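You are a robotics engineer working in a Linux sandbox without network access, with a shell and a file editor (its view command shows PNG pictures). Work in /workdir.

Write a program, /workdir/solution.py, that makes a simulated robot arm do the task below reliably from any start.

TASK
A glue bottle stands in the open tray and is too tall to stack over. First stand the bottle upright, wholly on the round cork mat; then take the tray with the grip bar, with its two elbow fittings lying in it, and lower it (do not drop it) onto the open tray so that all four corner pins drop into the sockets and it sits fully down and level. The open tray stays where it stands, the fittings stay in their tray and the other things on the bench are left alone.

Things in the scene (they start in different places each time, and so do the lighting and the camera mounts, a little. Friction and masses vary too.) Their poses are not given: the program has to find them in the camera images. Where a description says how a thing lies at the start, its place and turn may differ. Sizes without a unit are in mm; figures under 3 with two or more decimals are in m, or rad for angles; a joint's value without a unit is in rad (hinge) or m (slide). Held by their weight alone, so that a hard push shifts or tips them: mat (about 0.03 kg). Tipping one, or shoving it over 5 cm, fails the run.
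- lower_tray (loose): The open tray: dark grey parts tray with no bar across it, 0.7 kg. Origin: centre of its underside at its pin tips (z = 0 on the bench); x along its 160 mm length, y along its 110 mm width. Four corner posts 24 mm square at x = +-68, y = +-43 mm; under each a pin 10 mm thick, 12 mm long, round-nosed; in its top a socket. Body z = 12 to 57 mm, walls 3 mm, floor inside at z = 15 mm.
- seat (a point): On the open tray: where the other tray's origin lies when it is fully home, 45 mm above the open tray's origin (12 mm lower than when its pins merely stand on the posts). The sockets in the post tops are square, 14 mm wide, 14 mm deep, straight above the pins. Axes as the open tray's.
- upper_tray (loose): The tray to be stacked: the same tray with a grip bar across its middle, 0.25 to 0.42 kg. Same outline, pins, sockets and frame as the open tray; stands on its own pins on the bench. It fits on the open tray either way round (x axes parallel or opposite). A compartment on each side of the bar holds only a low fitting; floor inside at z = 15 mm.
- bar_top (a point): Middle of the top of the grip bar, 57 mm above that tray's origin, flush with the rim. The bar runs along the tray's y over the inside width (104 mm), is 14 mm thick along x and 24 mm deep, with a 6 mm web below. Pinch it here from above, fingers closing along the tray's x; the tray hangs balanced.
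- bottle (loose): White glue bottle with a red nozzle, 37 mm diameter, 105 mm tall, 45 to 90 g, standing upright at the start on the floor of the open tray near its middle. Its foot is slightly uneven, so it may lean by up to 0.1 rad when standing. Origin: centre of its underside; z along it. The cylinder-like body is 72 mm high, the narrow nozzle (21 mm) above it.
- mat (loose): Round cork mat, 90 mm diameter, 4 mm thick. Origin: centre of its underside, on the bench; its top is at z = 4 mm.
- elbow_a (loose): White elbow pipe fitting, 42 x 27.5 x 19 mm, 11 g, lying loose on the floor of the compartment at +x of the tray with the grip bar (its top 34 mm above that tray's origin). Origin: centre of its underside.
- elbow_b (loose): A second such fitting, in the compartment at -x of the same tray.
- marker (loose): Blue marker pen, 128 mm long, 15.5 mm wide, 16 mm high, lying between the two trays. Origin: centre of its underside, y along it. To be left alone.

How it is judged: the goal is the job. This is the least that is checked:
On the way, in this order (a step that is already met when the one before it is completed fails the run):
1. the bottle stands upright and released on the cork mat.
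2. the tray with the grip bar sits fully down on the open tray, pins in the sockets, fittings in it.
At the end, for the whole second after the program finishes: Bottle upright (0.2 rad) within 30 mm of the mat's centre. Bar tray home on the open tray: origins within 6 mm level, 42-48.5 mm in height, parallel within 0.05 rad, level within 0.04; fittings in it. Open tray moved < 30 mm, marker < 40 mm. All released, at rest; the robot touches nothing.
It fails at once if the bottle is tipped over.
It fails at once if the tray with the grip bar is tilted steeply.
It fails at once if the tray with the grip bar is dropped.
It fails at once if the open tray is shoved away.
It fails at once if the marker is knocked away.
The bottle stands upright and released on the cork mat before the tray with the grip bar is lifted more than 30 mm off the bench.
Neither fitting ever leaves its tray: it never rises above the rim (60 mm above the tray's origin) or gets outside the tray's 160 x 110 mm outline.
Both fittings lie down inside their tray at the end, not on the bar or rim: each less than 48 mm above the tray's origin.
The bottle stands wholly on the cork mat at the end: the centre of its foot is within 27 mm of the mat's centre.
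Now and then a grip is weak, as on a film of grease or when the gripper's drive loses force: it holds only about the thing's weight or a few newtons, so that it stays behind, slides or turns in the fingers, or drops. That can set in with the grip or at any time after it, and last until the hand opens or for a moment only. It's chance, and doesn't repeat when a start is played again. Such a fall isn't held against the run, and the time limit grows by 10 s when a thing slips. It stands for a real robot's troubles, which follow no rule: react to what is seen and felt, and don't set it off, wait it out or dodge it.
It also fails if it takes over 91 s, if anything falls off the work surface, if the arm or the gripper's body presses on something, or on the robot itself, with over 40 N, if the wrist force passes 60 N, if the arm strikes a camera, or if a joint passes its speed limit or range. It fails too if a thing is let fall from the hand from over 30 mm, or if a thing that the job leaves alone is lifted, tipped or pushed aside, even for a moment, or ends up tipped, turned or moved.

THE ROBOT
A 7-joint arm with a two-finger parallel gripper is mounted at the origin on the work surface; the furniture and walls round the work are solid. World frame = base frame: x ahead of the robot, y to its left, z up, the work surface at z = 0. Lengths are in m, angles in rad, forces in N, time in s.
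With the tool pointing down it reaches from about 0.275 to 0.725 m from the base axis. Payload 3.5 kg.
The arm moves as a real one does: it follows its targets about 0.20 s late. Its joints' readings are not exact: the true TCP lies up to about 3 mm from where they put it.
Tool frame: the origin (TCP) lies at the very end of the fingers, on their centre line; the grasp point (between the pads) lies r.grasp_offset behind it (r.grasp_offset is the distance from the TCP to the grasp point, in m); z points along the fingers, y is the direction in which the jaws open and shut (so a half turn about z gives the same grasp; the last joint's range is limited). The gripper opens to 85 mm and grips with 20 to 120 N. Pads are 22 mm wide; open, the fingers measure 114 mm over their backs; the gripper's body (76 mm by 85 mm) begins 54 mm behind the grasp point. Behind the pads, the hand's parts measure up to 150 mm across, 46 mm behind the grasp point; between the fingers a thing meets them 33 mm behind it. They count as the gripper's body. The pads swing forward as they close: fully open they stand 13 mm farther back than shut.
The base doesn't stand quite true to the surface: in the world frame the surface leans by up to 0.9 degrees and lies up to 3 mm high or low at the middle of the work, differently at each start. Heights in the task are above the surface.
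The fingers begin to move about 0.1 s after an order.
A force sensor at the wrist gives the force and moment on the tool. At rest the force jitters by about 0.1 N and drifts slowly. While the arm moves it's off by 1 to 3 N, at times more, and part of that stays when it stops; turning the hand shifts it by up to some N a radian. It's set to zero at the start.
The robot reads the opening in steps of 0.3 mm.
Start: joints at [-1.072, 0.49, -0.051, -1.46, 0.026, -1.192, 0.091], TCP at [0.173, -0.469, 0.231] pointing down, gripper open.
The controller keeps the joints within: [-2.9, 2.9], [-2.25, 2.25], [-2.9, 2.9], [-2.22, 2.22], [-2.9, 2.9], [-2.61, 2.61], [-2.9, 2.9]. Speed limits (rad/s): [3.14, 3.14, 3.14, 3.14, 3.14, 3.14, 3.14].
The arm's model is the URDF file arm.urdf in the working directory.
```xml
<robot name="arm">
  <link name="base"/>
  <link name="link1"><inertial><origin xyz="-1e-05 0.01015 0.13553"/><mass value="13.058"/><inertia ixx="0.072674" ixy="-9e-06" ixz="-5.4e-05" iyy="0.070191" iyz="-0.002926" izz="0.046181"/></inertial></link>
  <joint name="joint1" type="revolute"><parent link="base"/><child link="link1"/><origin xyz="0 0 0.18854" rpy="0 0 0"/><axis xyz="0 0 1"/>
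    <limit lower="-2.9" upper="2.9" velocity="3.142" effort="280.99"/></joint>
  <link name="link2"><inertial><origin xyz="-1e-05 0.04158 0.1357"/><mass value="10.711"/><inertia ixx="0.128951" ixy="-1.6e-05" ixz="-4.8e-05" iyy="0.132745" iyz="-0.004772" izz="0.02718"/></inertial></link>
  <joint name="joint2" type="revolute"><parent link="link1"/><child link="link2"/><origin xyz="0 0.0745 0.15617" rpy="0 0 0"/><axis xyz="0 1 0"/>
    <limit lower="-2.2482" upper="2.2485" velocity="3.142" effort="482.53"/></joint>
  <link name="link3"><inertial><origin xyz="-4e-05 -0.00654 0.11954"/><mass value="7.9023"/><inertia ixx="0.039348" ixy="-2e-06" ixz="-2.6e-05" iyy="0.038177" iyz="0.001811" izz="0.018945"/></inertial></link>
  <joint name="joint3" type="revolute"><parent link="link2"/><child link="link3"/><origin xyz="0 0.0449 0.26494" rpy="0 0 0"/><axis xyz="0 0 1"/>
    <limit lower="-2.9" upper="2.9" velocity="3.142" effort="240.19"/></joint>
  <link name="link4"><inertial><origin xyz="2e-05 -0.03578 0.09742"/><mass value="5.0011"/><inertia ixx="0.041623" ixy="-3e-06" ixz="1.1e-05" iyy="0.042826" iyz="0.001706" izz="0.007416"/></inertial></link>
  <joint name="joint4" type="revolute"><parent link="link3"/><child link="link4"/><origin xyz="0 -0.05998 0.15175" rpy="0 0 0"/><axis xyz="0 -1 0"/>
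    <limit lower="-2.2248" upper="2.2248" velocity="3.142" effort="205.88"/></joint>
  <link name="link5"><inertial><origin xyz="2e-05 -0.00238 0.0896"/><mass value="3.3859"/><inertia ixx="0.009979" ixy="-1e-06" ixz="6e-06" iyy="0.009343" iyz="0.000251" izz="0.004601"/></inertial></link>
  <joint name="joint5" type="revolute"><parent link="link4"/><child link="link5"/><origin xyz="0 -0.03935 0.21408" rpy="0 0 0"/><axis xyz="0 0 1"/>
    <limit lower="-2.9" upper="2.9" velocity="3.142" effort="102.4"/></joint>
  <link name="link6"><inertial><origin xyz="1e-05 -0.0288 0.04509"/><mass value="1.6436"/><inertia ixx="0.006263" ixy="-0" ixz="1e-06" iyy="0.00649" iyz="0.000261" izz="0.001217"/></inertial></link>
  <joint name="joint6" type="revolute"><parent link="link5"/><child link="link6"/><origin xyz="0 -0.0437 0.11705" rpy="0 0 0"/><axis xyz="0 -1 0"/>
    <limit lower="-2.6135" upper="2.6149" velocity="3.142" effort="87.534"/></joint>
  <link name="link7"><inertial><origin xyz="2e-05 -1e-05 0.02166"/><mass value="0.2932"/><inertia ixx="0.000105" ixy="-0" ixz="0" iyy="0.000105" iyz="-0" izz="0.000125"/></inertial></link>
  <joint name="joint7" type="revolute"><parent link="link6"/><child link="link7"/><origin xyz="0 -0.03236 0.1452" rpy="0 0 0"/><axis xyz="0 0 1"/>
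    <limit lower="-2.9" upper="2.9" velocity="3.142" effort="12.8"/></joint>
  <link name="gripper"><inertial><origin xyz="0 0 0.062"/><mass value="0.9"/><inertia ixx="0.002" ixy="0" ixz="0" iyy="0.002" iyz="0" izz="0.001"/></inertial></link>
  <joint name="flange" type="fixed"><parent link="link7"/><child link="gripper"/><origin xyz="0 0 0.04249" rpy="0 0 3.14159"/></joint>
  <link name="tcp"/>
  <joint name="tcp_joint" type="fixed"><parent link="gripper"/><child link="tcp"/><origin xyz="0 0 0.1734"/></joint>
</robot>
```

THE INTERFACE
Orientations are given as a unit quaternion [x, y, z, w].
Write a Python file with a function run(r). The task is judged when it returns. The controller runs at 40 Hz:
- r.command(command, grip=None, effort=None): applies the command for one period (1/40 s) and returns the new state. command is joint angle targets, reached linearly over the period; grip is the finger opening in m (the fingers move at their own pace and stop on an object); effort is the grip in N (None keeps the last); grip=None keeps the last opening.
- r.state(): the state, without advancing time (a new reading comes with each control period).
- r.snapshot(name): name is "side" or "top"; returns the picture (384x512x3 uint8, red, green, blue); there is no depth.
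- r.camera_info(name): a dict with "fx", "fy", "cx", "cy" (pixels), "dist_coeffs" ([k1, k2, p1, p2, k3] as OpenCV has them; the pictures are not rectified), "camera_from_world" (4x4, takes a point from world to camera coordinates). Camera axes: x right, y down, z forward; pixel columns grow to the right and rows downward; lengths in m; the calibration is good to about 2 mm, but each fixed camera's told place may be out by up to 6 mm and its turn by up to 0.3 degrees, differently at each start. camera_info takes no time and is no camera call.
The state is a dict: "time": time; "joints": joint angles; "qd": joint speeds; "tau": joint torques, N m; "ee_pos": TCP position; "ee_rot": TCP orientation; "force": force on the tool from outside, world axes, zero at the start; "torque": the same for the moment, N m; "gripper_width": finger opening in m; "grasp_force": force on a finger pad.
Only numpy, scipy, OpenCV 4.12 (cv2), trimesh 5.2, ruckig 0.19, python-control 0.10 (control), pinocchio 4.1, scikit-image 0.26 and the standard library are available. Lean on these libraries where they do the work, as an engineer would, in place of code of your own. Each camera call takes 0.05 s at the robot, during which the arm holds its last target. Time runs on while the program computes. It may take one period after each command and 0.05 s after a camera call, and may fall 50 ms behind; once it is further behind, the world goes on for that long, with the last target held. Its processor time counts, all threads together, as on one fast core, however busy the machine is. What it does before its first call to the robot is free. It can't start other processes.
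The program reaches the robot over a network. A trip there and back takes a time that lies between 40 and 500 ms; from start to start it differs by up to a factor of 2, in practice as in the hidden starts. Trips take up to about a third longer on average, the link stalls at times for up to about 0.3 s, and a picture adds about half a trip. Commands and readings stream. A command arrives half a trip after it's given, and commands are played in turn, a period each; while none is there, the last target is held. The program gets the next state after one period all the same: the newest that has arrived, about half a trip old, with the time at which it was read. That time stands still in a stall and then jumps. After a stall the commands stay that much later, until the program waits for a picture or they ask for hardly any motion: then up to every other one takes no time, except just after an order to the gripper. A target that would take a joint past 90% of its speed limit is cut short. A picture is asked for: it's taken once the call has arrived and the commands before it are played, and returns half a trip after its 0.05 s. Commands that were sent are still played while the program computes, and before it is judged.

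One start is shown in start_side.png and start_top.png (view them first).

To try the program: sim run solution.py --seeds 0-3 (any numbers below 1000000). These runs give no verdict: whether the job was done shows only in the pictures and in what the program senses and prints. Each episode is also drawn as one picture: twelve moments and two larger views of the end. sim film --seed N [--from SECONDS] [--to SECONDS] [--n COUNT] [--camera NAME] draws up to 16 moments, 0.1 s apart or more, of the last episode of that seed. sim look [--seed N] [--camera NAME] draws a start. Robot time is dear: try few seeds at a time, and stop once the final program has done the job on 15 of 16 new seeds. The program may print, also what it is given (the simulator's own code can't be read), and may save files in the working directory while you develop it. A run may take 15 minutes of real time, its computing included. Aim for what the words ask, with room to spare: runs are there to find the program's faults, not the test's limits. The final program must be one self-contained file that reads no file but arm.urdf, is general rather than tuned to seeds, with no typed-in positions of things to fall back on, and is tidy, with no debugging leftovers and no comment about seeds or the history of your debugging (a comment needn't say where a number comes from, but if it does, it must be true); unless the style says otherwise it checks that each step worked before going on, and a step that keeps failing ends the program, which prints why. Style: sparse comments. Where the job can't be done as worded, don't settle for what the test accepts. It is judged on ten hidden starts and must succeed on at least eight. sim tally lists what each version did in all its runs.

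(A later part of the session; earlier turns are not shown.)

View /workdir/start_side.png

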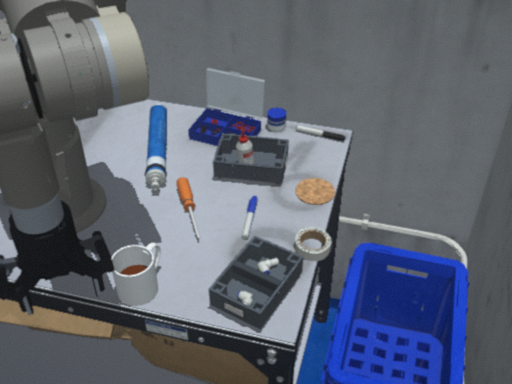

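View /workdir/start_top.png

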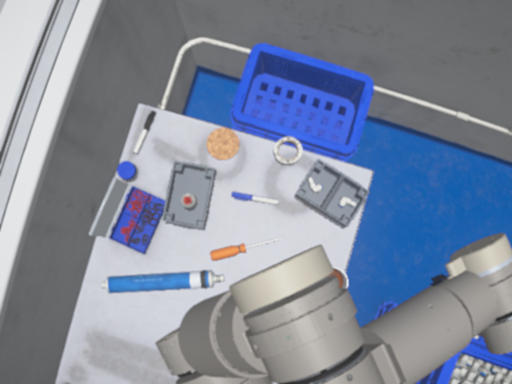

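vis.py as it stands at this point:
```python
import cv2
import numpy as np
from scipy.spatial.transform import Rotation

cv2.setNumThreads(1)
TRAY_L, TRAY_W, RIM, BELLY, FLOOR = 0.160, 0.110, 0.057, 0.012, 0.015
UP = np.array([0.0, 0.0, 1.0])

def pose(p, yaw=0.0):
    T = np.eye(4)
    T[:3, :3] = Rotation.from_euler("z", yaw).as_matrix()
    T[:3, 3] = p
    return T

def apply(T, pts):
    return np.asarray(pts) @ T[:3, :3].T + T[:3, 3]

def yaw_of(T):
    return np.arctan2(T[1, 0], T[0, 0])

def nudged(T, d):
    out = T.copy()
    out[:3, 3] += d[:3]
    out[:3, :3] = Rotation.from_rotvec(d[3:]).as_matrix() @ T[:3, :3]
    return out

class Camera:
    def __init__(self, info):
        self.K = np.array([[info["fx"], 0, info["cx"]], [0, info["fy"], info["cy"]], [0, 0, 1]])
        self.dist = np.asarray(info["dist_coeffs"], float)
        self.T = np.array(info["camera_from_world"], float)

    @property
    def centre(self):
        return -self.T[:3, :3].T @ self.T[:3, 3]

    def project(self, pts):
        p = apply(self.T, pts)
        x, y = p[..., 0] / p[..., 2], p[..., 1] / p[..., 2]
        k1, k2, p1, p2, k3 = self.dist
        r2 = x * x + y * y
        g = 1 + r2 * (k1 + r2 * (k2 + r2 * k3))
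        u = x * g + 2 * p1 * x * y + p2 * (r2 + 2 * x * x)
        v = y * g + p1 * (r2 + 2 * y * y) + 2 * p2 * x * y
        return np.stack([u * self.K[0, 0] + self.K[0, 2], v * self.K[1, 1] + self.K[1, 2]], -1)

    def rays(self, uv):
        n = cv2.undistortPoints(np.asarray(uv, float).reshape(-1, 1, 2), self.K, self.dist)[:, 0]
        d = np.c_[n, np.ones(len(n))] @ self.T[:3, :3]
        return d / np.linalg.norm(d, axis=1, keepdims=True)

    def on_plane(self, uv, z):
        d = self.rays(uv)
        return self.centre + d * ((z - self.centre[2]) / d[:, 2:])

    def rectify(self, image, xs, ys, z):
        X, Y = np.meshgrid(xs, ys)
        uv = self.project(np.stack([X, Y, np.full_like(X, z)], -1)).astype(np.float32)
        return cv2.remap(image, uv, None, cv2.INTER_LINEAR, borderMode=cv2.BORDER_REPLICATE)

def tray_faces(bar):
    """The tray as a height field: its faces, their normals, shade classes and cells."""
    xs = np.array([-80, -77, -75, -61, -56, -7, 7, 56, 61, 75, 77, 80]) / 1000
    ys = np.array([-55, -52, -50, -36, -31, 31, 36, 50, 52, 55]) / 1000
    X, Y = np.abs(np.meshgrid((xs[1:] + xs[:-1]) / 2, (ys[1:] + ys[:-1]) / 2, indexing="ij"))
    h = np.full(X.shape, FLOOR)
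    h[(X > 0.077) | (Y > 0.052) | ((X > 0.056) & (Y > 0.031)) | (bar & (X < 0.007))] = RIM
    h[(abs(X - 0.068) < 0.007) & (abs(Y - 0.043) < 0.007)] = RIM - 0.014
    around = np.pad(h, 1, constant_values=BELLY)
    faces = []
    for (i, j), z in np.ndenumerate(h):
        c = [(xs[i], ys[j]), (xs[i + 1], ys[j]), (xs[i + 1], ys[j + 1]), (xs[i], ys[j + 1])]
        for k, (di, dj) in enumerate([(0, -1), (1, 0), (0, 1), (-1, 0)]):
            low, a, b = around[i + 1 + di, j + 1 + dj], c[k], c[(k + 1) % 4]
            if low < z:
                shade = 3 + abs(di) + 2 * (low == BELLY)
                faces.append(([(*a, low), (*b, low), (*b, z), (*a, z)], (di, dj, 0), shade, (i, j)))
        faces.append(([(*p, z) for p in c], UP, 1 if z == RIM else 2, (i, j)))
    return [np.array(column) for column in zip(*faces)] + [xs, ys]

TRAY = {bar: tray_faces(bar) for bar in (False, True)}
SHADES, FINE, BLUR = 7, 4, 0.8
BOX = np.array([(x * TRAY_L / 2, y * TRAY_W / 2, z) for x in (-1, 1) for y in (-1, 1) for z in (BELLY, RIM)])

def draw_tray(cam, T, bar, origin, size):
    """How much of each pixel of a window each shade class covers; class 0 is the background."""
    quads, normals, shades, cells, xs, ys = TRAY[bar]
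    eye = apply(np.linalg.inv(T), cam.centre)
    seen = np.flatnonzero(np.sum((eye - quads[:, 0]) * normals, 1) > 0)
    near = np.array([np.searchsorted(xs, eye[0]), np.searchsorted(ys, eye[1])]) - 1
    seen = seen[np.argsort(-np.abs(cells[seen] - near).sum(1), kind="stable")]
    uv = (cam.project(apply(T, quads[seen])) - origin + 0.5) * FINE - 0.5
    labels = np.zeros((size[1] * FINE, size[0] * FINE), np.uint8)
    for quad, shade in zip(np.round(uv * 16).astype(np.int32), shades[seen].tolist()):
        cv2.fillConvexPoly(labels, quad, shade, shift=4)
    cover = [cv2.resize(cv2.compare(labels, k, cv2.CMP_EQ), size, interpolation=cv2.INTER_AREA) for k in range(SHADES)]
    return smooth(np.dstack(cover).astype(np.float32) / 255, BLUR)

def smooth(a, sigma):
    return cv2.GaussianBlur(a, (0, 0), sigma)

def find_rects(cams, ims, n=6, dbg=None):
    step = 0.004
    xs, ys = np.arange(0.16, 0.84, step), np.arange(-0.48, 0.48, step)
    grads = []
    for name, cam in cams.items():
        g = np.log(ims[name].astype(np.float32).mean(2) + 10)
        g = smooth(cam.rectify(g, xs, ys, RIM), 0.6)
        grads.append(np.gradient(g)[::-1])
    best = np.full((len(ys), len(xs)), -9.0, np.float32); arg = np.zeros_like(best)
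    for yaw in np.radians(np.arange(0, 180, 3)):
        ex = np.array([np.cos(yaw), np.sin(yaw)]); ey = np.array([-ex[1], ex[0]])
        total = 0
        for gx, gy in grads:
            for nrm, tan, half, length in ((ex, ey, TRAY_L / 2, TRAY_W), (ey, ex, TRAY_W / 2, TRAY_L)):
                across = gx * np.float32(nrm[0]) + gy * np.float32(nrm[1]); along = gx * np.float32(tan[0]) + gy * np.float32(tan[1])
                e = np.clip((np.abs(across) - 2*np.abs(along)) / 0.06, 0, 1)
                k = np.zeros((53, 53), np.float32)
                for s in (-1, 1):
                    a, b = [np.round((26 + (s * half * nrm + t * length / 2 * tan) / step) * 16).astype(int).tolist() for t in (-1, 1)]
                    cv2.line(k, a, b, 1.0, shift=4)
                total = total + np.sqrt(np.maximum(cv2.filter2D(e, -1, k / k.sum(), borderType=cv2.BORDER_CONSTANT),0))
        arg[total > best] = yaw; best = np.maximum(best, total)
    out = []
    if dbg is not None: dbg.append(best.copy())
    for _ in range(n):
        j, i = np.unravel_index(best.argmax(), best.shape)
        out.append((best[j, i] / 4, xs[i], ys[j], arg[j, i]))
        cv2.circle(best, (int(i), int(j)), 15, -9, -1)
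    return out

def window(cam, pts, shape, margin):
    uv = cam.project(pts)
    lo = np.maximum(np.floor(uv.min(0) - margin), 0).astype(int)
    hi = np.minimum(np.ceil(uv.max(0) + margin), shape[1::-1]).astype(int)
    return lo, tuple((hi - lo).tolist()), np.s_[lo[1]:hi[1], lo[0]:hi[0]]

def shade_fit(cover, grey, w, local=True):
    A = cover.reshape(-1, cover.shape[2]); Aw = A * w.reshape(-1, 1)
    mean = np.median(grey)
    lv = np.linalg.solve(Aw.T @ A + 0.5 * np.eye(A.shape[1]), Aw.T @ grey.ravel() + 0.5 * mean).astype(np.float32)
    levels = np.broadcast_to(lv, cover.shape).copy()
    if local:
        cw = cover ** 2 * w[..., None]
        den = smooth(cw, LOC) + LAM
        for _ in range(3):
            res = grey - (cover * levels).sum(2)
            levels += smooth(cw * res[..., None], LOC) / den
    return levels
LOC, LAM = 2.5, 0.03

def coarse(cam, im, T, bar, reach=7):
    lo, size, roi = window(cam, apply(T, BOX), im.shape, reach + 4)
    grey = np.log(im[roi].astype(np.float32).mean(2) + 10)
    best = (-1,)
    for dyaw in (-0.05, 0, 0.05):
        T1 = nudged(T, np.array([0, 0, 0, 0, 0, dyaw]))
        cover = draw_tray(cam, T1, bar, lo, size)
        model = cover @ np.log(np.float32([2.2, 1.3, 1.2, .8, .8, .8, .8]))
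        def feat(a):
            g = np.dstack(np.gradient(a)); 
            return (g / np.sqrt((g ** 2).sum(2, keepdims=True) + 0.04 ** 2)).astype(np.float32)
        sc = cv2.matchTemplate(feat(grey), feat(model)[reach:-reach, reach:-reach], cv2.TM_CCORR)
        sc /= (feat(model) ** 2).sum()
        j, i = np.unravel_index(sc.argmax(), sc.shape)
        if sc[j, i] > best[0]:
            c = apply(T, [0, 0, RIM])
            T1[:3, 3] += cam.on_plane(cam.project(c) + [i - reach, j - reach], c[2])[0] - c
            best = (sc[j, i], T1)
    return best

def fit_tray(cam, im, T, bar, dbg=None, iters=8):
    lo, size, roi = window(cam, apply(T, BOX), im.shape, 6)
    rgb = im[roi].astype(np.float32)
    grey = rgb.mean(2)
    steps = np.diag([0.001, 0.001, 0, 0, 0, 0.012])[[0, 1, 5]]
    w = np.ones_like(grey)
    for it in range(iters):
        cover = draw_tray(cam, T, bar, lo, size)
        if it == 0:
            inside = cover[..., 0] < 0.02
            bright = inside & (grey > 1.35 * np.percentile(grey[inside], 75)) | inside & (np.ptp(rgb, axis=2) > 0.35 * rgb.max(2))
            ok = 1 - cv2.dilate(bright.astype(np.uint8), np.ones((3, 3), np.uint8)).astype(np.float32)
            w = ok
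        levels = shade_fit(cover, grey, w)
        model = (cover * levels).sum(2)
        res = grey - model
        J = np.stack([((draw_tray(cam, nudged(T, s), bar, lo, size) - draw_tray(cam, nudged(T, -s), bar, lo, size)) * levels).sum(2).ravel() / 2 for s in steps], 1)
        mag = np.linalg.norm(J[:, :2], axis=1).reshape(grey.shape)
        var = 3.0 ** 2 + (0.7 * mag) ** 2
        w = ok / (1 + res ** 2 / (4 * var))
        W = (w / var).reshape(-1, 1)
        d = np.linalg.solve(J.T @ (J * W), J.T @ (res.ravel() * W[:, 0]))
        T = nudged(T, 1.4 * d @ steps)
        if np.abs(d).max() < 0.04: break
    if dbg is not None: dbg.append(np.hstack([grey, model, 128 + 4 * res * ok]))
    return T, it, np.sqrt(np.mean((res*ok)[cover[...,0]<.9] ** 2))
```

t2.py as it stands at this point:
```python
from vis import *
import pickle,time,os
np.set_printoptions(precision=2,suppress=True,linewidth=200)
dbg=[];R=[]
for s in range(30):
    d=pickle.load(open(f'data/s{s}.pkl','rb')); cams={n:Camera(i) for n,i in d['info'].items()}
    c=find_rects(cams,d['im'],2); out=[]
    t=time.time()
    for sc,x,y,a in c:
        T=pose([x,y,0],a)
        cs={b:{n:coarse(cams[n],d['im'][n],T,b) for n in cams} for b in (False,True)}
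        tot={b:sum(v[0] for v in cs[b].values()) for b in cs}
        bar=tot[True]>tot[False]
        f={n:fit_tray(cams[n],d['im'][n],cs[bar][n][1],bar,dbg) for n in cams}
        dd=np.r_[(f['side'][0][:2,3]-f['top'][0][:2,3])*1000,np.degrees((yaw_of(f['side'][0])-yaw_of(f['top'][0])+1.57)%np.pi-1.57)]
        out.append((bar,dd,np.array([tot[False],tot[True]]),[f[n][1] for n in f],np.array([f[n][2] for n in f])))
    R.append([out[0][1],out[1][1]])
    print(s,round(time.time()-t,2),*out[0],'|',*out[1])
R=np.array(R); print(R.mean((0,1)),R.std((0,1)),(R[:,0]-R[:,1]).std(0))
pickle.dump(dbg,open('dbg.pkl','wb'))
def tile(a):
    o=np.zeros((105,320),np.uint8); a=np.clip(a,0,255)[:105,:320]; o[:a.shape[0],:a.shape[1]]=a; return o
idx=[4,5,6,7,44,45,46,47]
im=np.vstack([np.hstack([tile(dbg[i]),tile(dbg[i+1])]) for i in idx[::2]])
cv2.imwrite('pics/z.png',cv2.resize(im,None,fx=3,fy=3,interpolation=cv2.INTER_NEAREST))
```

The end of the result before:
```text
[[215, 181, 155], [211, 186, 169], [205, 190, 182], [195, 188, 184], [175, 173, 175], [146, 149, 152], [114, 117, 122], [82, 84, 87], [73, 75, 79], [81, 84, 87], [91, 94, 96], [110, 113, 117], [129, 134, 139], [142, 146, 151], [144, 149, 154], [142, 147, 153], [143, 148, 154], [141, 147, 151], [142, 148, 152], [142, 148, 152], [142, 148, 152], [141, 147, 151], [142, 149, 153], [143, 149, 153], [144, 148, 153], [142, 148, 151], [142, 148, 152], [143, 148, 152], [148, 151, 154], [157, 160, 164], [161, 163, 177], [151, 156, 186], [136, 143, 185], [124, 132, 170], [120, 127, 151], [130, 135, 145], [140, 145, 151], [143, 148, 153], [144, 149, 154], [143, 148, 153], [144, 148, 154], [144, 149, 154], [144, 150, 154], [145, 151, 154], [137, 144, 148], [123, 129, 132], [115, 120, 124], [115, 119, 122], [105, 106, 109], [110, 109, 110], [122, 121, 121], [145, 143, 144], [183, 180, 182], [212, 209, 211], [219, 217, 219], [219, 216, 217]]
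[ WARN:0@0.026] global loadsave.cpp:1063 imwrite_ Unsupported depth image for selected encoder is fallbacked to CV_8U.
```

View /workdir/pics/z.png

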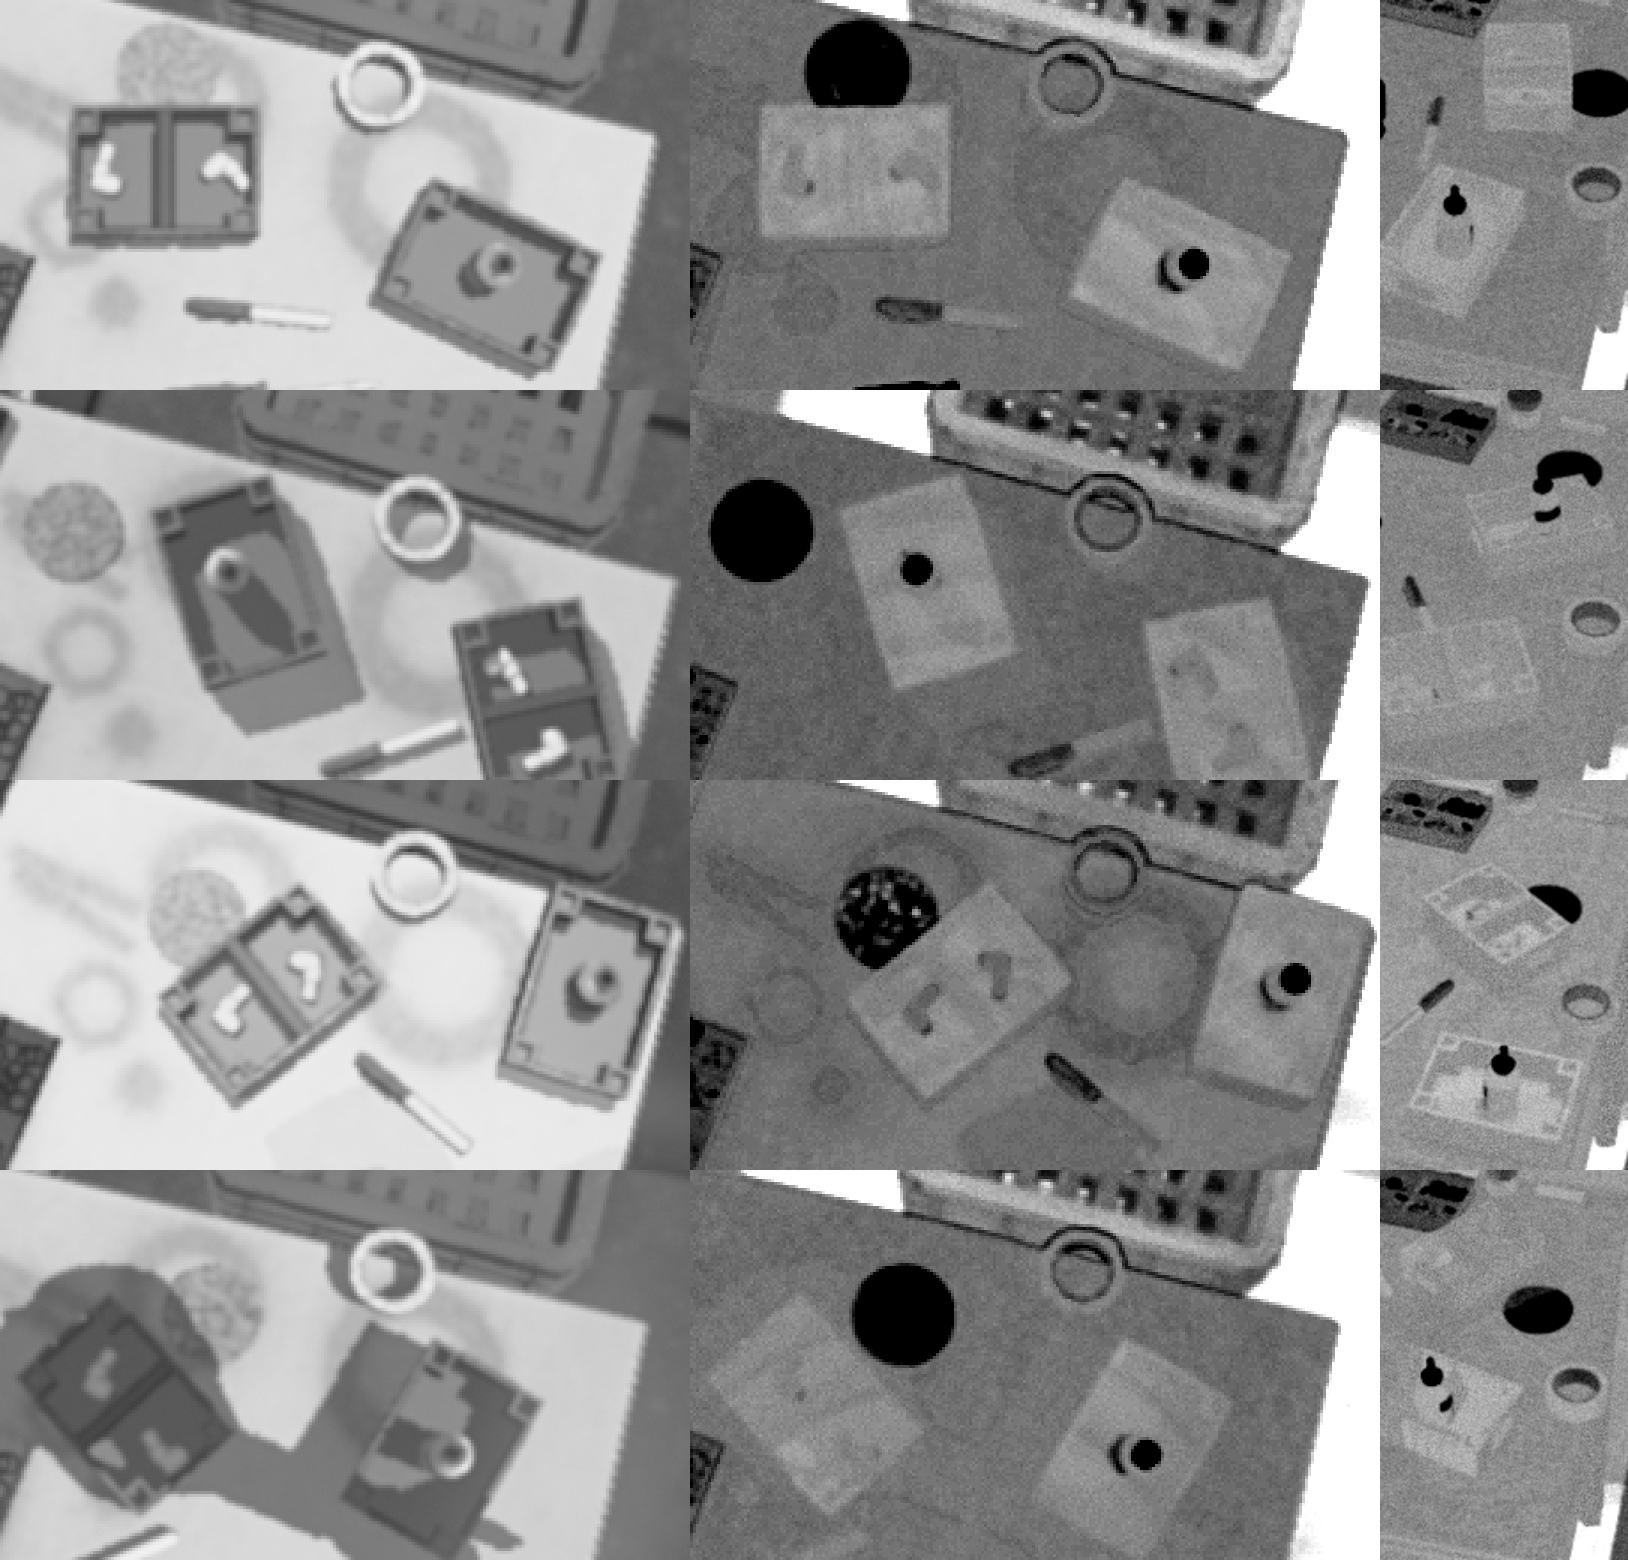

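```bash
cd /workdir; python3 - <<'E'
s=open('vis.py').read()
s=s[:s.index('def fit_tray')]
s+='''
def channels(rgb):
    rgb = rgb.astype(np.float32)
    flat = rgb.reshape(-1, 3)
    grey = rgb.mean(2)
    neutral = np.ptp(flat, axis=1) < 0.15 * flat.max(1)
    bench = np.median(flat[neutral & (grey.ravel() >= np.percentile(grey.ravel()[neutral], 70))], 0)
    return grey, rgb @ (np.float32([-0.75, 1, -0.25]) * bench.mean() / bench)

def fit_tray(cam, im, T, bar, dbg=None, iters=10, use=(1, 1), edge=2.0):
    lo, size, roi = window(cam, apply(T, BOX), im.shape, 6)
    rgb = im[roi].astype(np.float32)
    chans = channels(rgb); grey = chans[0]
    steps = np.diag([0.001, 0.001, 0, 0, 0, 0.012])[[0, 1, 5]]
    cover = draw_tray(cam, T, bar, lo, size)
    inside = cover[..., 0] < 0.02
    bright = inside & (grey > 1.35 * np.percentile(grey[inside], 75))
    coloured = np.ptp(rgb, axis=2) > 0.2 * rgb.max(2) + 8
    ok = [1 - cv2.dilate(m.astype(np.uint8), np.ones((3, 3), np.uint8)).astype(np.float32) for m in (bright | inside & coloured, bright | coloured)]
    w = list(ok)
    for it in range(iters):
        cover = draw_tray(cam, T, bar, lo, size)
        slopes = [(draw_tray(cam, nudged(T, s), bar, lo, size) - draw_tray(cam, nudged(T, -s), bar, lo, size)) / 2 for s in steps]
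        H, g, view, rms = 0, 0, [], []
        outline = np.minimum(1, 8 * cover[..., 0] * (1 - cover[..., 0]))
        for k, (y, noise) in enumerate(zip(chans, (3.0, 1.2))):
            levels = shade_fit(cover, y, w[k], local=(k == 0))
            model = (cover * levels).sum(2)
            res = y - model
            J = np.stack([(s * levels).sum(2).ravel() for s in slopes], 1)
            mag = np.linalg.norm(J[:, :2], axis=1).reshape(grey.shape)
            var = noise ** 2 + (0.7 * mag) ** 2
            w[k] = ok[k] / (1 + res ** 2 / (4 * var))
            W = use[k] * (w[k] / (var + (k == 0) * (edge * outline * mag) ** 2)).reshape(-1, 1)
            H, g = H + J.T @ (J * W), g + J.T @ (res.ravel() * W[:, 0])
            view.append(np.hstack([y, model, 128 + 4 * res * ok[k]]) if k == 0 else 128 + 12 * np.hstack([y, model, res * ok[k]]))
            rms.append(np.mean(np.abs(res * ok[k])[cover[..., 0] < .95]))
        d = np.linalg.solve(H, g)
        T = nudged(T, 1.4 * d @ steps)
        if np.abs(d).max() < 0.04: break
    if dbg is not None: dbg.append(np.vstack(view))
    return T, it, rms
'''
open('vis.py','w').write(s)
E
cat > t2.py <<'E'
import vis
from vis import *
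import pickle,time,os
np.set_printoptions(precision=2,suppress=True,linewidth=200)
dbg=[];R=[]
if not os.path.exists('init.pkl'):
    init={}
    for s in range(30):
        d=pickle.load(open(f'data/s{s}.pkl','rb')); cams={n:Camera(i) for n,i in d['info'].items()}
        c=find_rects(cams,d['im'],2); init[s]=[]
        im=d['im']['top'].astype(float); red=(im[...,0]-im[...,1:].max(2)*1.6)
        rs=[]
        for sc,x,y,a in c:
            u,v=cams['top'].project([x,y,.09]).astype(int); rs.append(red[v-14:v+14,u-14:u+14].max())
        for k,(sc,x,y,a) in enumerate(c):
            bar=bool(rs[k]<rs[1-k])
            init[s].append((bar,{n:coarse(cams[n],d['im'][n],pose([x,y,0],a),bar)[1] for n in cams}))
    pickle.dump(init,open('init.pkl','wb'))
init=pickle.load(open('init.pkl','rb'))
def df(A,B): return np.r_[(A[:2,3]-B[:2,3])*1000,np.degrees((yaw_of(A)-yaw_of(B)+1.57)%np.pi-1.57)]
for s in range(30):
    d=pickle.load(open(f'data/s{s}.pkl','rb')); cams={n:Camera(i) for n,i in d['info'].items()}
    row=[]
    for bar,Ts in init[s]:
        f={}
        for n in cams:
            vis.BLUR={'side':.65,'top':.95}[n]
            f[n]=[fit_tray(cams[n],d['im'][n],Ts[n],bar,dbg if u==(1,1) else None,use=u)[0] for u in ((1,1),(1,0),(0,1))]
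        row.append([df(f['side'][0],f['top'][0]),df(f['side'][1],f['side'][2]),df(f['top'][1],f['top'][2]),df(f['top'][0],f['top'][2]),f['top'][0][:3,3]])
    R.append(row); print(s,*row[0][:3],'|',*row[1][:3])
R=np.array(R); print(R.mean((0,1)),R.std((0,1)),(R[:,0,0]-R[:,1,0]).std(0),sep='\n')
def tile(a):
    o=np.zeros((200,320),np.uint8); a=np.clip(a,0,255)[:200,:320]; o[:a.shape[0],:a.shape[1]]=a; return o
im=np.vstack([np.hstack([tile(dbg[i]),tile(dbg[i+1])]) for i in (4,6,80)])
cv2.imwrite('pics/z.png',cv2.resize(im,None,fx=3,fy=3,interpolation=cv2.INTER_NEAREST))
E
python3 t2.py
```

View /workdir/pics/z.png

```text
0 [-5.21  1.17 -0.  ] [ 0.28 -0.66 -0.09] [-0.82  1.04  0.23] | [-6.53  7.53 -0.27] [-0.41 -0.58  0.52] [-0.48 -2.32  0.15]
1 [  8.56 -16.16  -0.54] [ 0.16 -0.4  -0.19] [-1.53  2.13  0.13] | [ 10.67 -14.94  -0.56] [ 0.54 -0.74 -0.55] [-2.38  0.35 -0.18]
2 [-0.21  7.37  0.24] [ 0.34 -0.05  0.1 ] [-1.45 -3.97 -0.03] | [-1.54  1.45  0.4 ] [-0.46 -0.59  0.03] [0.2  1.23 0.16]
3 [ 1.85 -4.56  0.14] [ 0.07 -0.27 -0.2 ] [-1.16  0.45 -0.44] | [ 3.77 -4.22  0.52] [ 0.36 -0.71  0.42] [ 1.39 -0.51 -0.06]
4 [ 3.98 -1.1  -0.28] [ 0.14  0.05 -0.26] [-1.32  0.35  0.27] | [ 4.54 -4.25 -0.1 ] [0.28 0.23 0.03] [-0.33 -0.68  0.22]
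5 [ 0.75 -6.19 -0.35] [-0.21 -0.46  0.12] [-0.67 -0.1   0.8 ] | [-3.04  6.85 -0.05] [-0.66 -0.4  -0.3 ] [0.72 1.33 0.67]
6 [ 7.48  9.8  -0.65] [ 0.26 -0.9  -0.32] [ 0.7   0.29 -0.25] | [ 5.35  6.69 -0.83] [-0.53 -0.27 -0.12] [-0.11  0.32  0.08]
7 [-4.88 -0.31  0.1 ] [-0.3   0.18  0.03] [-1.52  0.62  0.28] | [-5.03  5.64  0.41] [ 0.04 -0.13 -0.34] [ 0.12 -0.23  0.36]
8 [ 3.58 -8.81 -0.09] [-0.5  -0.14 -0.13] [ 1.7   1.06 -0.13] | [ 2.04 -7.82 -0.12] [-0.24 -0.01  0.14] [-0.21 -2.53 -0.16]
9 [-10.9    0.56  -0.29] [ 0.49  0.42 -0.18] [-0.6  -0.73 -0.09] | [-8.38 -2.37 -0.07] [ 0.04 -0.14 -0.17] [-3.85  0.82 -0.22]
10 [-1.77  3.88 -0.08] [-0.11 -0.82 -0.11] [ 0.2   0.45 -0.01] | [-2.06 10.59 -0.43] [ 0.67 -0.32 -0.3 ] [-0.58  0.09 -0.13]
11 [8.06 0.88 0.28] [-0.08 -0.27  0.01] [ 2.03  0.5  -0.26] | [8.81 2.62 0.62] [-0.23  0.53  0.03] [ 0.67  0.79 -0.34]
12 [-3.95 -3.62  0.6 ] [ 0.39 -0.16 -0.03] [-0.78 -0.86  0.35] | [-6.46 -3.34  0.7 ] [-0.01  0.57  0.3 ] [-0.37  1.54 -0.07]
13 [-6.73  0.7  -0.5 ] [ 0.14 -0.45 -0.22] [ 0.15 -0.91  0.26] | [-6.54 -2.72 -0.28] [ 0.43 -0.7  -0.12] [-0.03  0.73 -0.12]
14 [ -0.79 -11.13  -1.47] [-1.7  -0.04 -0.36] [-1.45 -2.01  1.35] | [ -1.13 -13.65  -0.18] [-0.42  0.24 -0.28] [-2.61  0.05 -0.6 ]
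15 [ 0.62 -5.8  -0.34] [-0.24  0.09 -0.48] [-0.55  0.62  0.06] | [ -1.08 -11.98  -0.11] [ 0.27 -0.42  0.11] [ 1.77  3.74 -0.02]
16 [ 7.73  1.43 -0.2 ] [-0.22 -0.28  0.05] [-0.69 -0.59 -0.32] | [7.38 1.06 0.22] [-0.38  0.15 -0.14] [-2.73  0.4  -0.  ]
17 [ 4.7  -8.8   0.33] [-0.76 -0.41 -0.1 ] [-2.32 -1.1  -0.31] | [  6.97 -11.53   0.03] [-0.02 -1.26 -0.04] [-3.24 -1.12  0.15]
18 [-4.66  5.47  0.74] [-0.09  0.28  0.2 ] [0.32 0.68 0.05] | [-3.82  0.79  0.48] [-1.52 -1.46  0.38] [-1.01  0.    0.11]
19 [-2.62 -7.65  0.66] [ 0.48 -0.77  0.18] [ 0.09 -0.22 -0.06] | [ -1.34 -14.     0.66] [ 0.32 -0.37  0.07] [ 0.36  0.86 -0.12]
20 [4.17 3.4  0.15] [-0.66  3.22  0.18] [-1.1   0.81  0.42] | [ 3.12 -3.82  0.86] [ 0.85  0.39 -0.02] [ 0.02 -0.93  0.24]
21 [ -9.92 -11.42  -0.28] [-0.41 -0.18 -0.43] [-0.82  2.99 -0.13] | [ -8.01 -12.99  -0.93] [ 0.04 -0.02 -0.76] [-1.95  0.52  0.46]
22 [-0.36  2.24 -0.13] [-0.13 -0.23  0.09] [-0.21 -0.8  -0.03] | [-2.78  7.35 -0.41] [ 0.37 -0.75 -0.11] [ 0.21 -2.5  -0.31]
23 [-6.44  5.2   0.47] [-0.28  0.06 -0.23] [-0.1   0.73  0.03] | [-5.65  5.9   0.47] [ 0.23 -1.04  0.32] [-1.22 -0.33 -0.05]
24 [  5.63 -23.56   0.74] [-0.69  0.07  0.15] [ 0.34 -1.57  0.17] | [  7.8  -17.81  -0.07] [0.68 0.15 0.14] [-0.64  0.74 -0.48]
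25 [ 8.01  8.75 -0.54] [ 0.37 -0.2  -0.09] [0.08 0.53 0.02] | [ 4.22 10.52 -0.85] [ 0.61 -0.63  0.04] [-0.09  1.56  0.2 ]
26 [ 4.04 -8.26  0.27] [ 0.52  0.27 -0.16] [ 0.07 -2.44 -0.14] | [ 5.2  -9.61 -0.2 ] [-1.12  0.81 -0.5 ] [-2.19  0.97 -0.01]
27 [-0.66  7.09 -0.49] [ 0.3  -0.1   0.41] [-1.64  0.57 -0.26] | [-1.7   1.71  0.14] [-0.16 -0.69  0.3 ] [-1.36  1.39 -0.22]
28 [-1.62 -7.03  0.14] [-0.05 -0.14  0.12] [-1.57 -0.25 -0.22] | [ 2.91 -5.92  0.06] [ 0.62  0.45 -0.28] [-2.33 -0.15  0.34]
29 [ 4.4   1.08 -0.18] [ 1.2  -0.35 -0.25] [-0.79  0.64 -0.16] | [ 1.51  2.67 -0.45] [ 0.25 -0.95 -0.34] [ 0.44 -0.65  0.06]
[[ 0.37 -2.25 -0.03]
 [-0.01 -0.19 -0.06]
 [-0.62  0.07  0.03]
 [-0.49  0.04  0.03]
 [ 0.43 -0.06 -0.  ]]
[[5.34 7.88 0.47]
 [0.53 0.64 0.26]
 [1.18 1.31 0.31]
 [0.96 1.05 0.26]
 [0.03 0.14 0.  ]]
[1.99 4.61 0.42]
```

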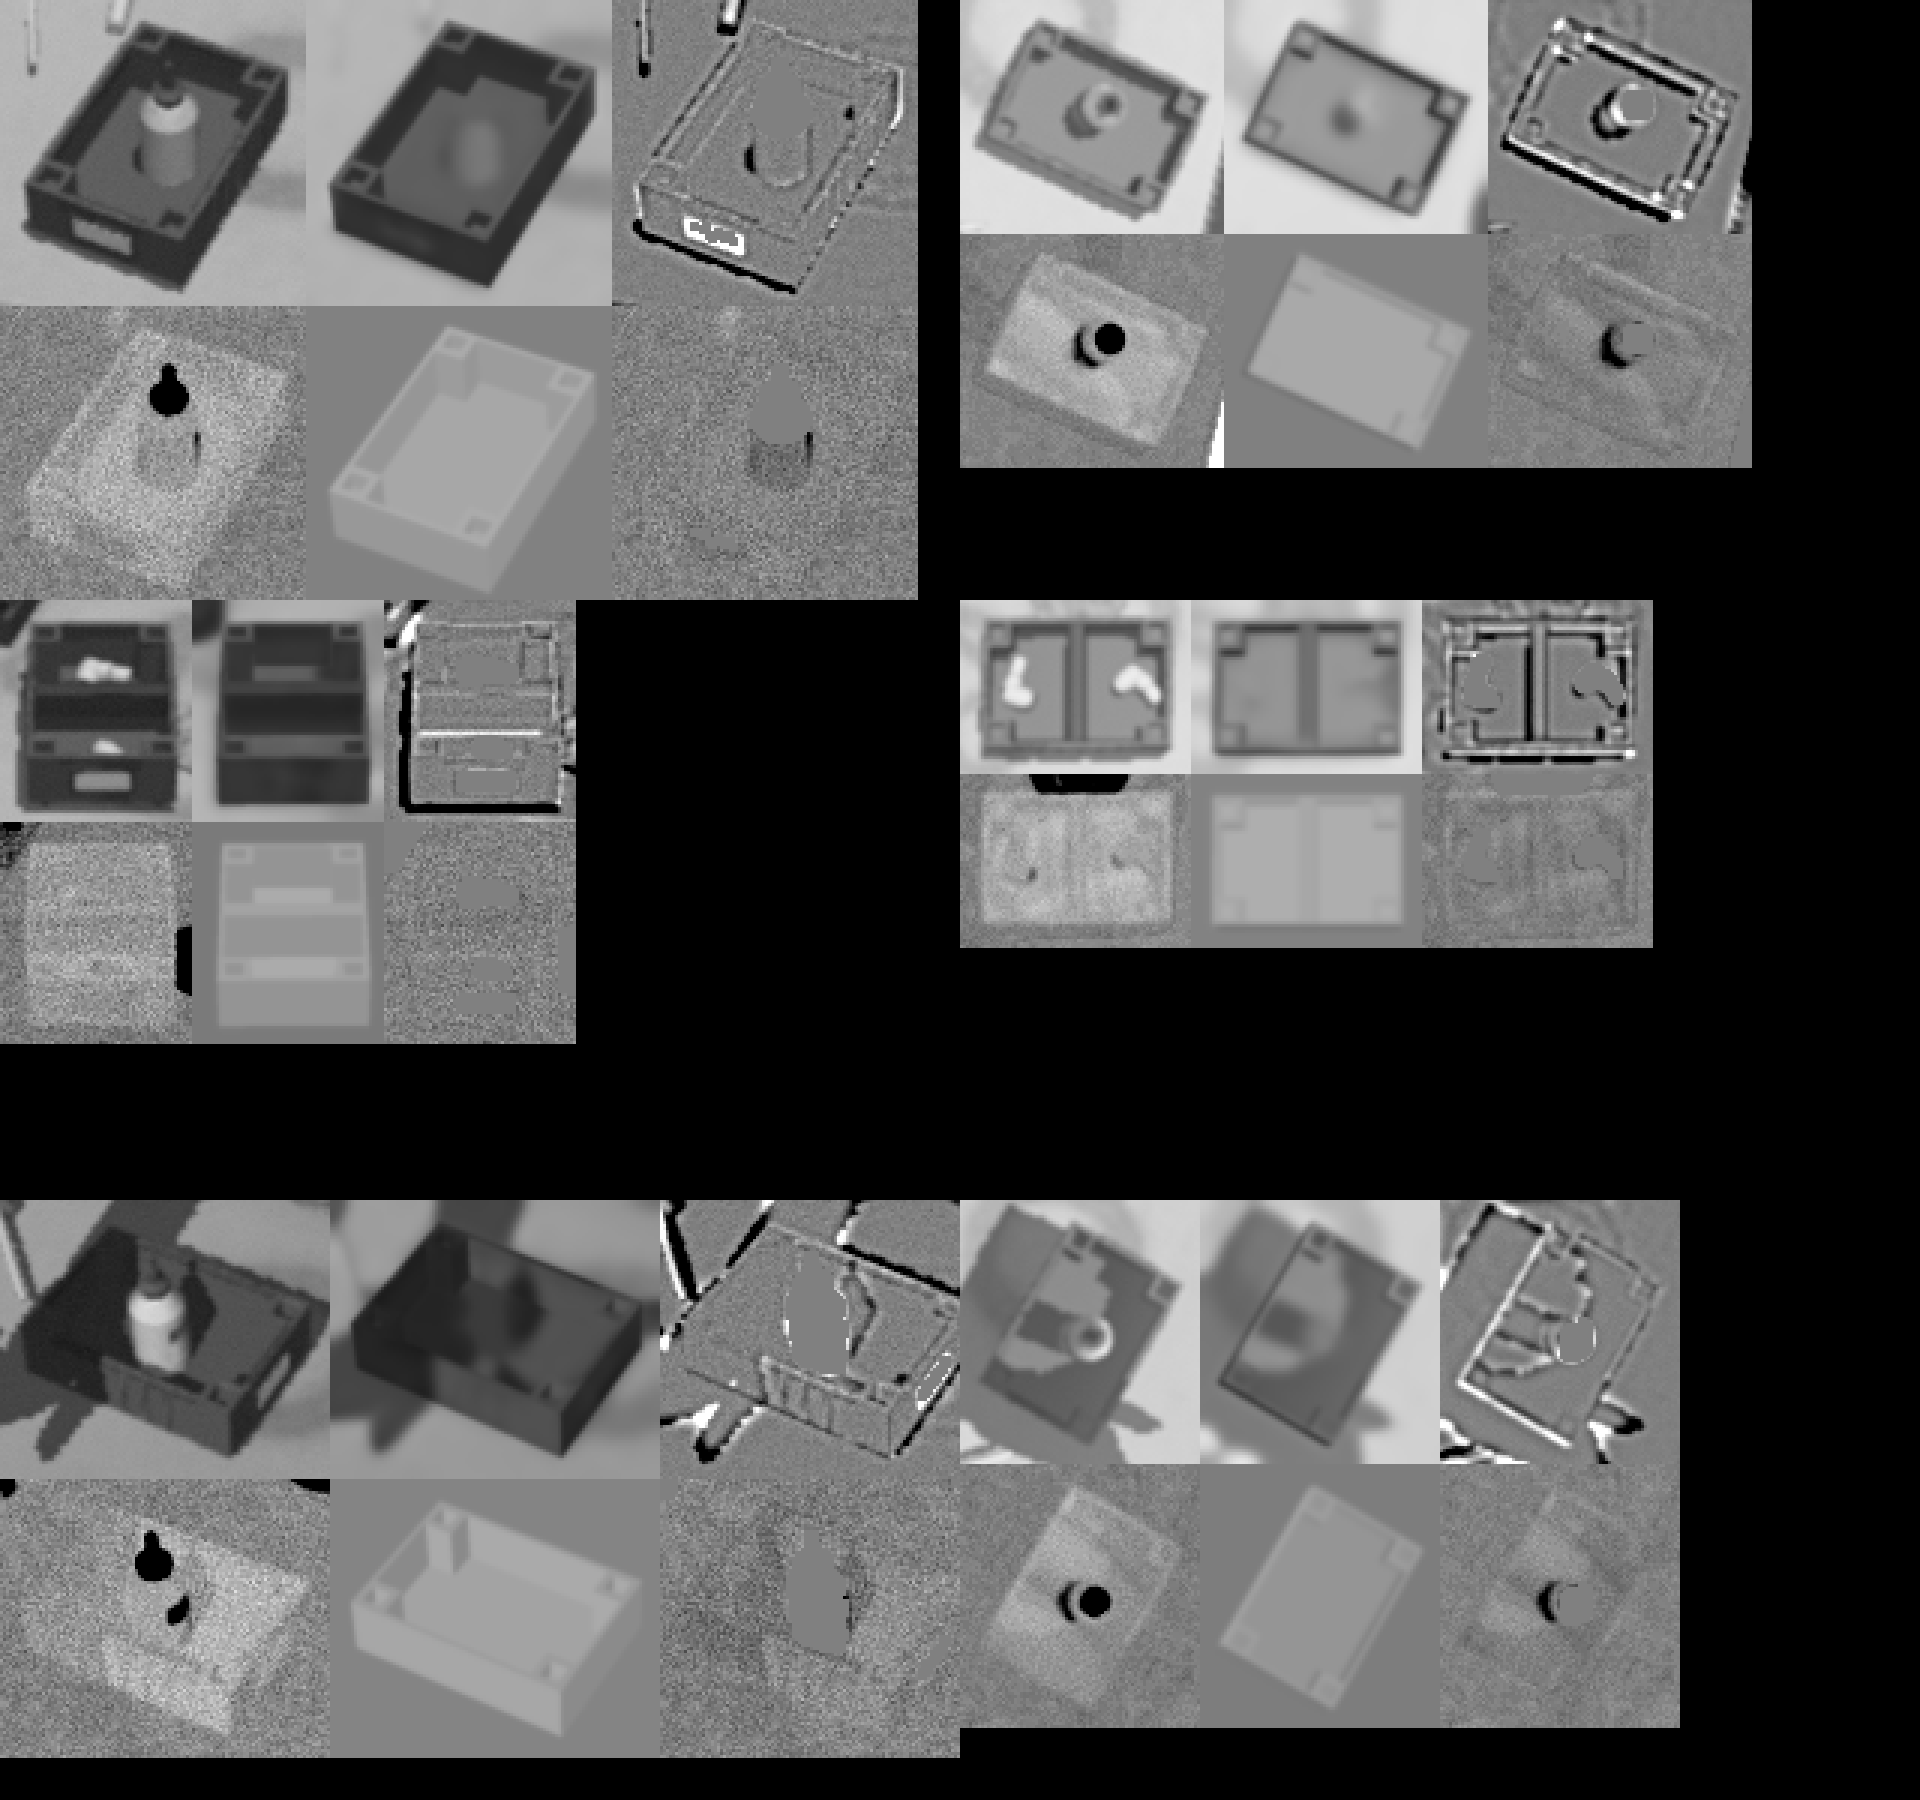

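```bash
cd /workdir; cat > ex1.py <<'E'
import numpy as np, pickle, pinocchio as pin
from scipy.spatial.transform import Rotation
M=pin.buildModelFromUrdf('arm.urdf'); D=M.createData(); F=M.getFrameId('tcp')
def fk(q):
    pin.framesForwardKinematics(M,D,q); return D.oMf[F].homogeneous.copy()
def ik(T,q):
    q=q.copy()
    for _ in range(20):
        C=fk(q); e=np.r_[T[:3,3]-C[:3,3],pin.log3(T[:3,:3]@C[:3,:3].T)]
        if np.abs(e).max()<1e-6: break
        J=pin.computeFrameJacobian(M,D,q,F,pin.LOCAL_WORLD_ALIGNED)[:,[0,1,3,4,5,6]]
        q[[0,1,3,4,5,6]]+=np.linalg.solve(J.T@J+1e-6*np.eye(6),J.T@e)
    return q
def tool(p,yaw,tilt=0):
    T=np.eye(4); T[:3,3]=p; T[:3,:3]=Rotation.from_euler('ZYX',[yaw,-tilt,np.pi]).as_matrix(); return T
def run(r):
    log=[]; pics=[]; S={'q':r.state()['joints'].copy()}
    def cmd(q,**k):
        s=r.command(q,**k); S['q']=q; log.append((q.copy(),s)); return s
    def hold(t,**k):
        for _ in range(int(t*40)): s=cmd(S['q'],**k); k={}
        return s
    def move(T,dur):
        A=fk(S['q']); w=pin.log3(T[:3,:3]@A[:3,:3].T); n=int(dur*40)
        for i in range(1,n+1):
            u=i/n; u=u**3*(10-15*u+6*u*u); C=np.eye(4); C[:3,3]=A[:3,3]+u*(T[:3,3]-A[:3,3]); C[:3,:3]=pin.exp3(u*w)@A[:3,:3]
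            cmd(ik(C,S['q']))
    def snap(): pics.append((r.state(),{n:r.snapshot(n) for n in ('side','top')}))
    snap()
    move(tool([.45,-.05,.2],0,0),2.5); hold(1); snap()
    move(tool([.5,-.05,.17],0,.7),1.5); hold(1); snap()
    hold(1.2,grip=0.0,effort=20); snap()
    hold(1.2,grip=0.04); snap()
    hold(.1,grip=0.085)
    move(tool([.5,-.05,.17],-.8,.7),1.5); hold(1); snap()
    pickle.dump((log,pics,{n:r.camera_info(n) for n in ('side','top')}),open('ex1.pkl','wb'))
if __name__=='__main__':
    np.set_printoptions(precision=3,suppress=True)
    q=np.array([-1.072, 0.49, -0.051, -1.46, 0.026, -1.192, 0.091]); print(fk(q))
    for T in (tool([.35,-.3,.2],-.6,0),tool([.45,-.05,.2],0,0),tool([.5,-.05,.17],0,.7),tool([.5,-.05,.17],-.8,.7),tool([.45,-.05,.2],0,0),tool([.37,0,.04],0,0),tool([.6,0.2,.08],0,0)):
        q=ik(T,q); fk(q); print(q,[D.oMi[i].translation.copy() for i in (4,6)])
E
python3 ex1.py
```

```text
[[ 0.346 -0.938  0.     0.173]
 [-0.938 -0.346 -0.    -0.469]
 [ 0.    -0.    -1.     0.231]
 [ 0.     0.     0.     1.   ]]
[-0.551  0.438 -0.051 -1.649  0.025 -1.056 -0.009] [array([ 0.179, -0.04 ,  0.723]), array([ 0.369, -0.273,  0.561])]
[ 0.05   0.42  -0.051 -1.677  0.024 -1.045 -0.008] [array([0.164, 0.068, 0.726]), array([ 0.45 , -0.018,  0.561])]
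[ 0.066  0.312 -0.051 -2.379 -0.004  0.249  0.027] [array([0.121, 0.068, 0.742]), array([ 0.267, -0.018,  0.446])]
[-53.002 -11.957  -0.051 -59.567   0.675 -56.22   27.781] [array([-0.193, -0.148,  0.688]), array([-0.055, -0.008,  0.41 ])]
[-53.607 -14.402  -0.051 -58.419   5.321 -59.63   20.843] [array([ 0.382, -0.138,  0.232]), array([ 0.42 , -0.063,  0.561])]
[-53.501 -14.844  -0.051 -58.851   5.27  -59.645  20.917] [array([ 0.308, -0.089,  0.072]), array([ 0.342, -0.015,  0.401])]
[-24.837  58.949  -0.051 123.704 -22.934  -1.366  15.045] [array([0.254, 0.14 , 0.04 ]), array([-0.046,  0.018, -0.041])]
```

```bash
cd /workdir; python3 - <<'E'
s=open('ex1.py').read()
a=s.index("    move(tool([.45,-.05,.2],0,0),2.5)"); b=s.index("    pickle.dump")
s=s[:a]+'''    move(tool([.42,-.05,.2],-np.pi/2,0),2.5); hold(1); snap()
    move(tool([.42,-.05,.16],-np.pi/2,.55),1.5); hold(1); snap()
    hold(1.2,grip=0.0,effort=20); snap()
    hold(1.0,grip=0.04); snap()
'''+s[b:]
s=s[:s.index("    for T in (")]+'''    for T in (tool([.35,-.3,.2],-1.3,0),tool([.42,-.05,.2],-np.pi/2,0),tool([.42,-.05,.16],-np.pi/2,.55),tool([.36,-.05,.16],-np.pi/2,.55),tool([.45,-.05,.2],0,0),tool([.37,0,.04],0,0),tool([.6,0.2,.08],0,0)):
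        q=ik(T,q); fk(q); print(q,[D.oMi[i].translation.copy() for i in (4,6)])
'''
open('ex1.py','w').write(s)
E
python3 ex1.py
```

```text
[[ 0.346 -0.938  0.     0.173]
 [-0.938 -0.346 -0.    -0.469]
 [ 0.    -0.    -1.     0.231]
 [ 0.     0.     0.     1.   ]]
[-0.551  0.438 -0.051 -1.649  0.025 -1.056  0.691] [array([ 0.179, -0.04 ,  0.723]), array([ 0.369, -0.273,  0.561])]
[ 0.053  0.357 -0.051 -1.773  0.021 -1.011  1.565] [array([0.14 , 0.067, 0.736]), array([ 0.42 , -0.018,  0.561])]
[ 0.454  0.537 -0.051 -1.96  -0.587 -0.97   2.396] [array([0.163, 0.146, 0.704]), array([0.396, 0.157, 0.456])]
[ 0.519  0.439 -0.051 -2.142 -0.595 -0.923  2.492] [array([0.122, 0.138, 0.723]), array([0.334, 0.155, 0.458])]
[ 0.05   0.42  -0.051 -1.677  0.024 -1.045 -0.008] [array([0.164, 0.068, 0.726]), array([ 0.45 , -0.018,  0.561])]
[ 0.19   0.576 -0.051 -2.101  0.062 -0.466  0.092] [array([0.209, 0.101, 0.696]), array([0.367, 0.032, 0.401])]
[ 0.434  0.954 -0.051 -1.084  0.047 -1.105  0.383] [array([0.282, 0.196, 0.588]), array([0.588, 0.23 , 0.441])]
```

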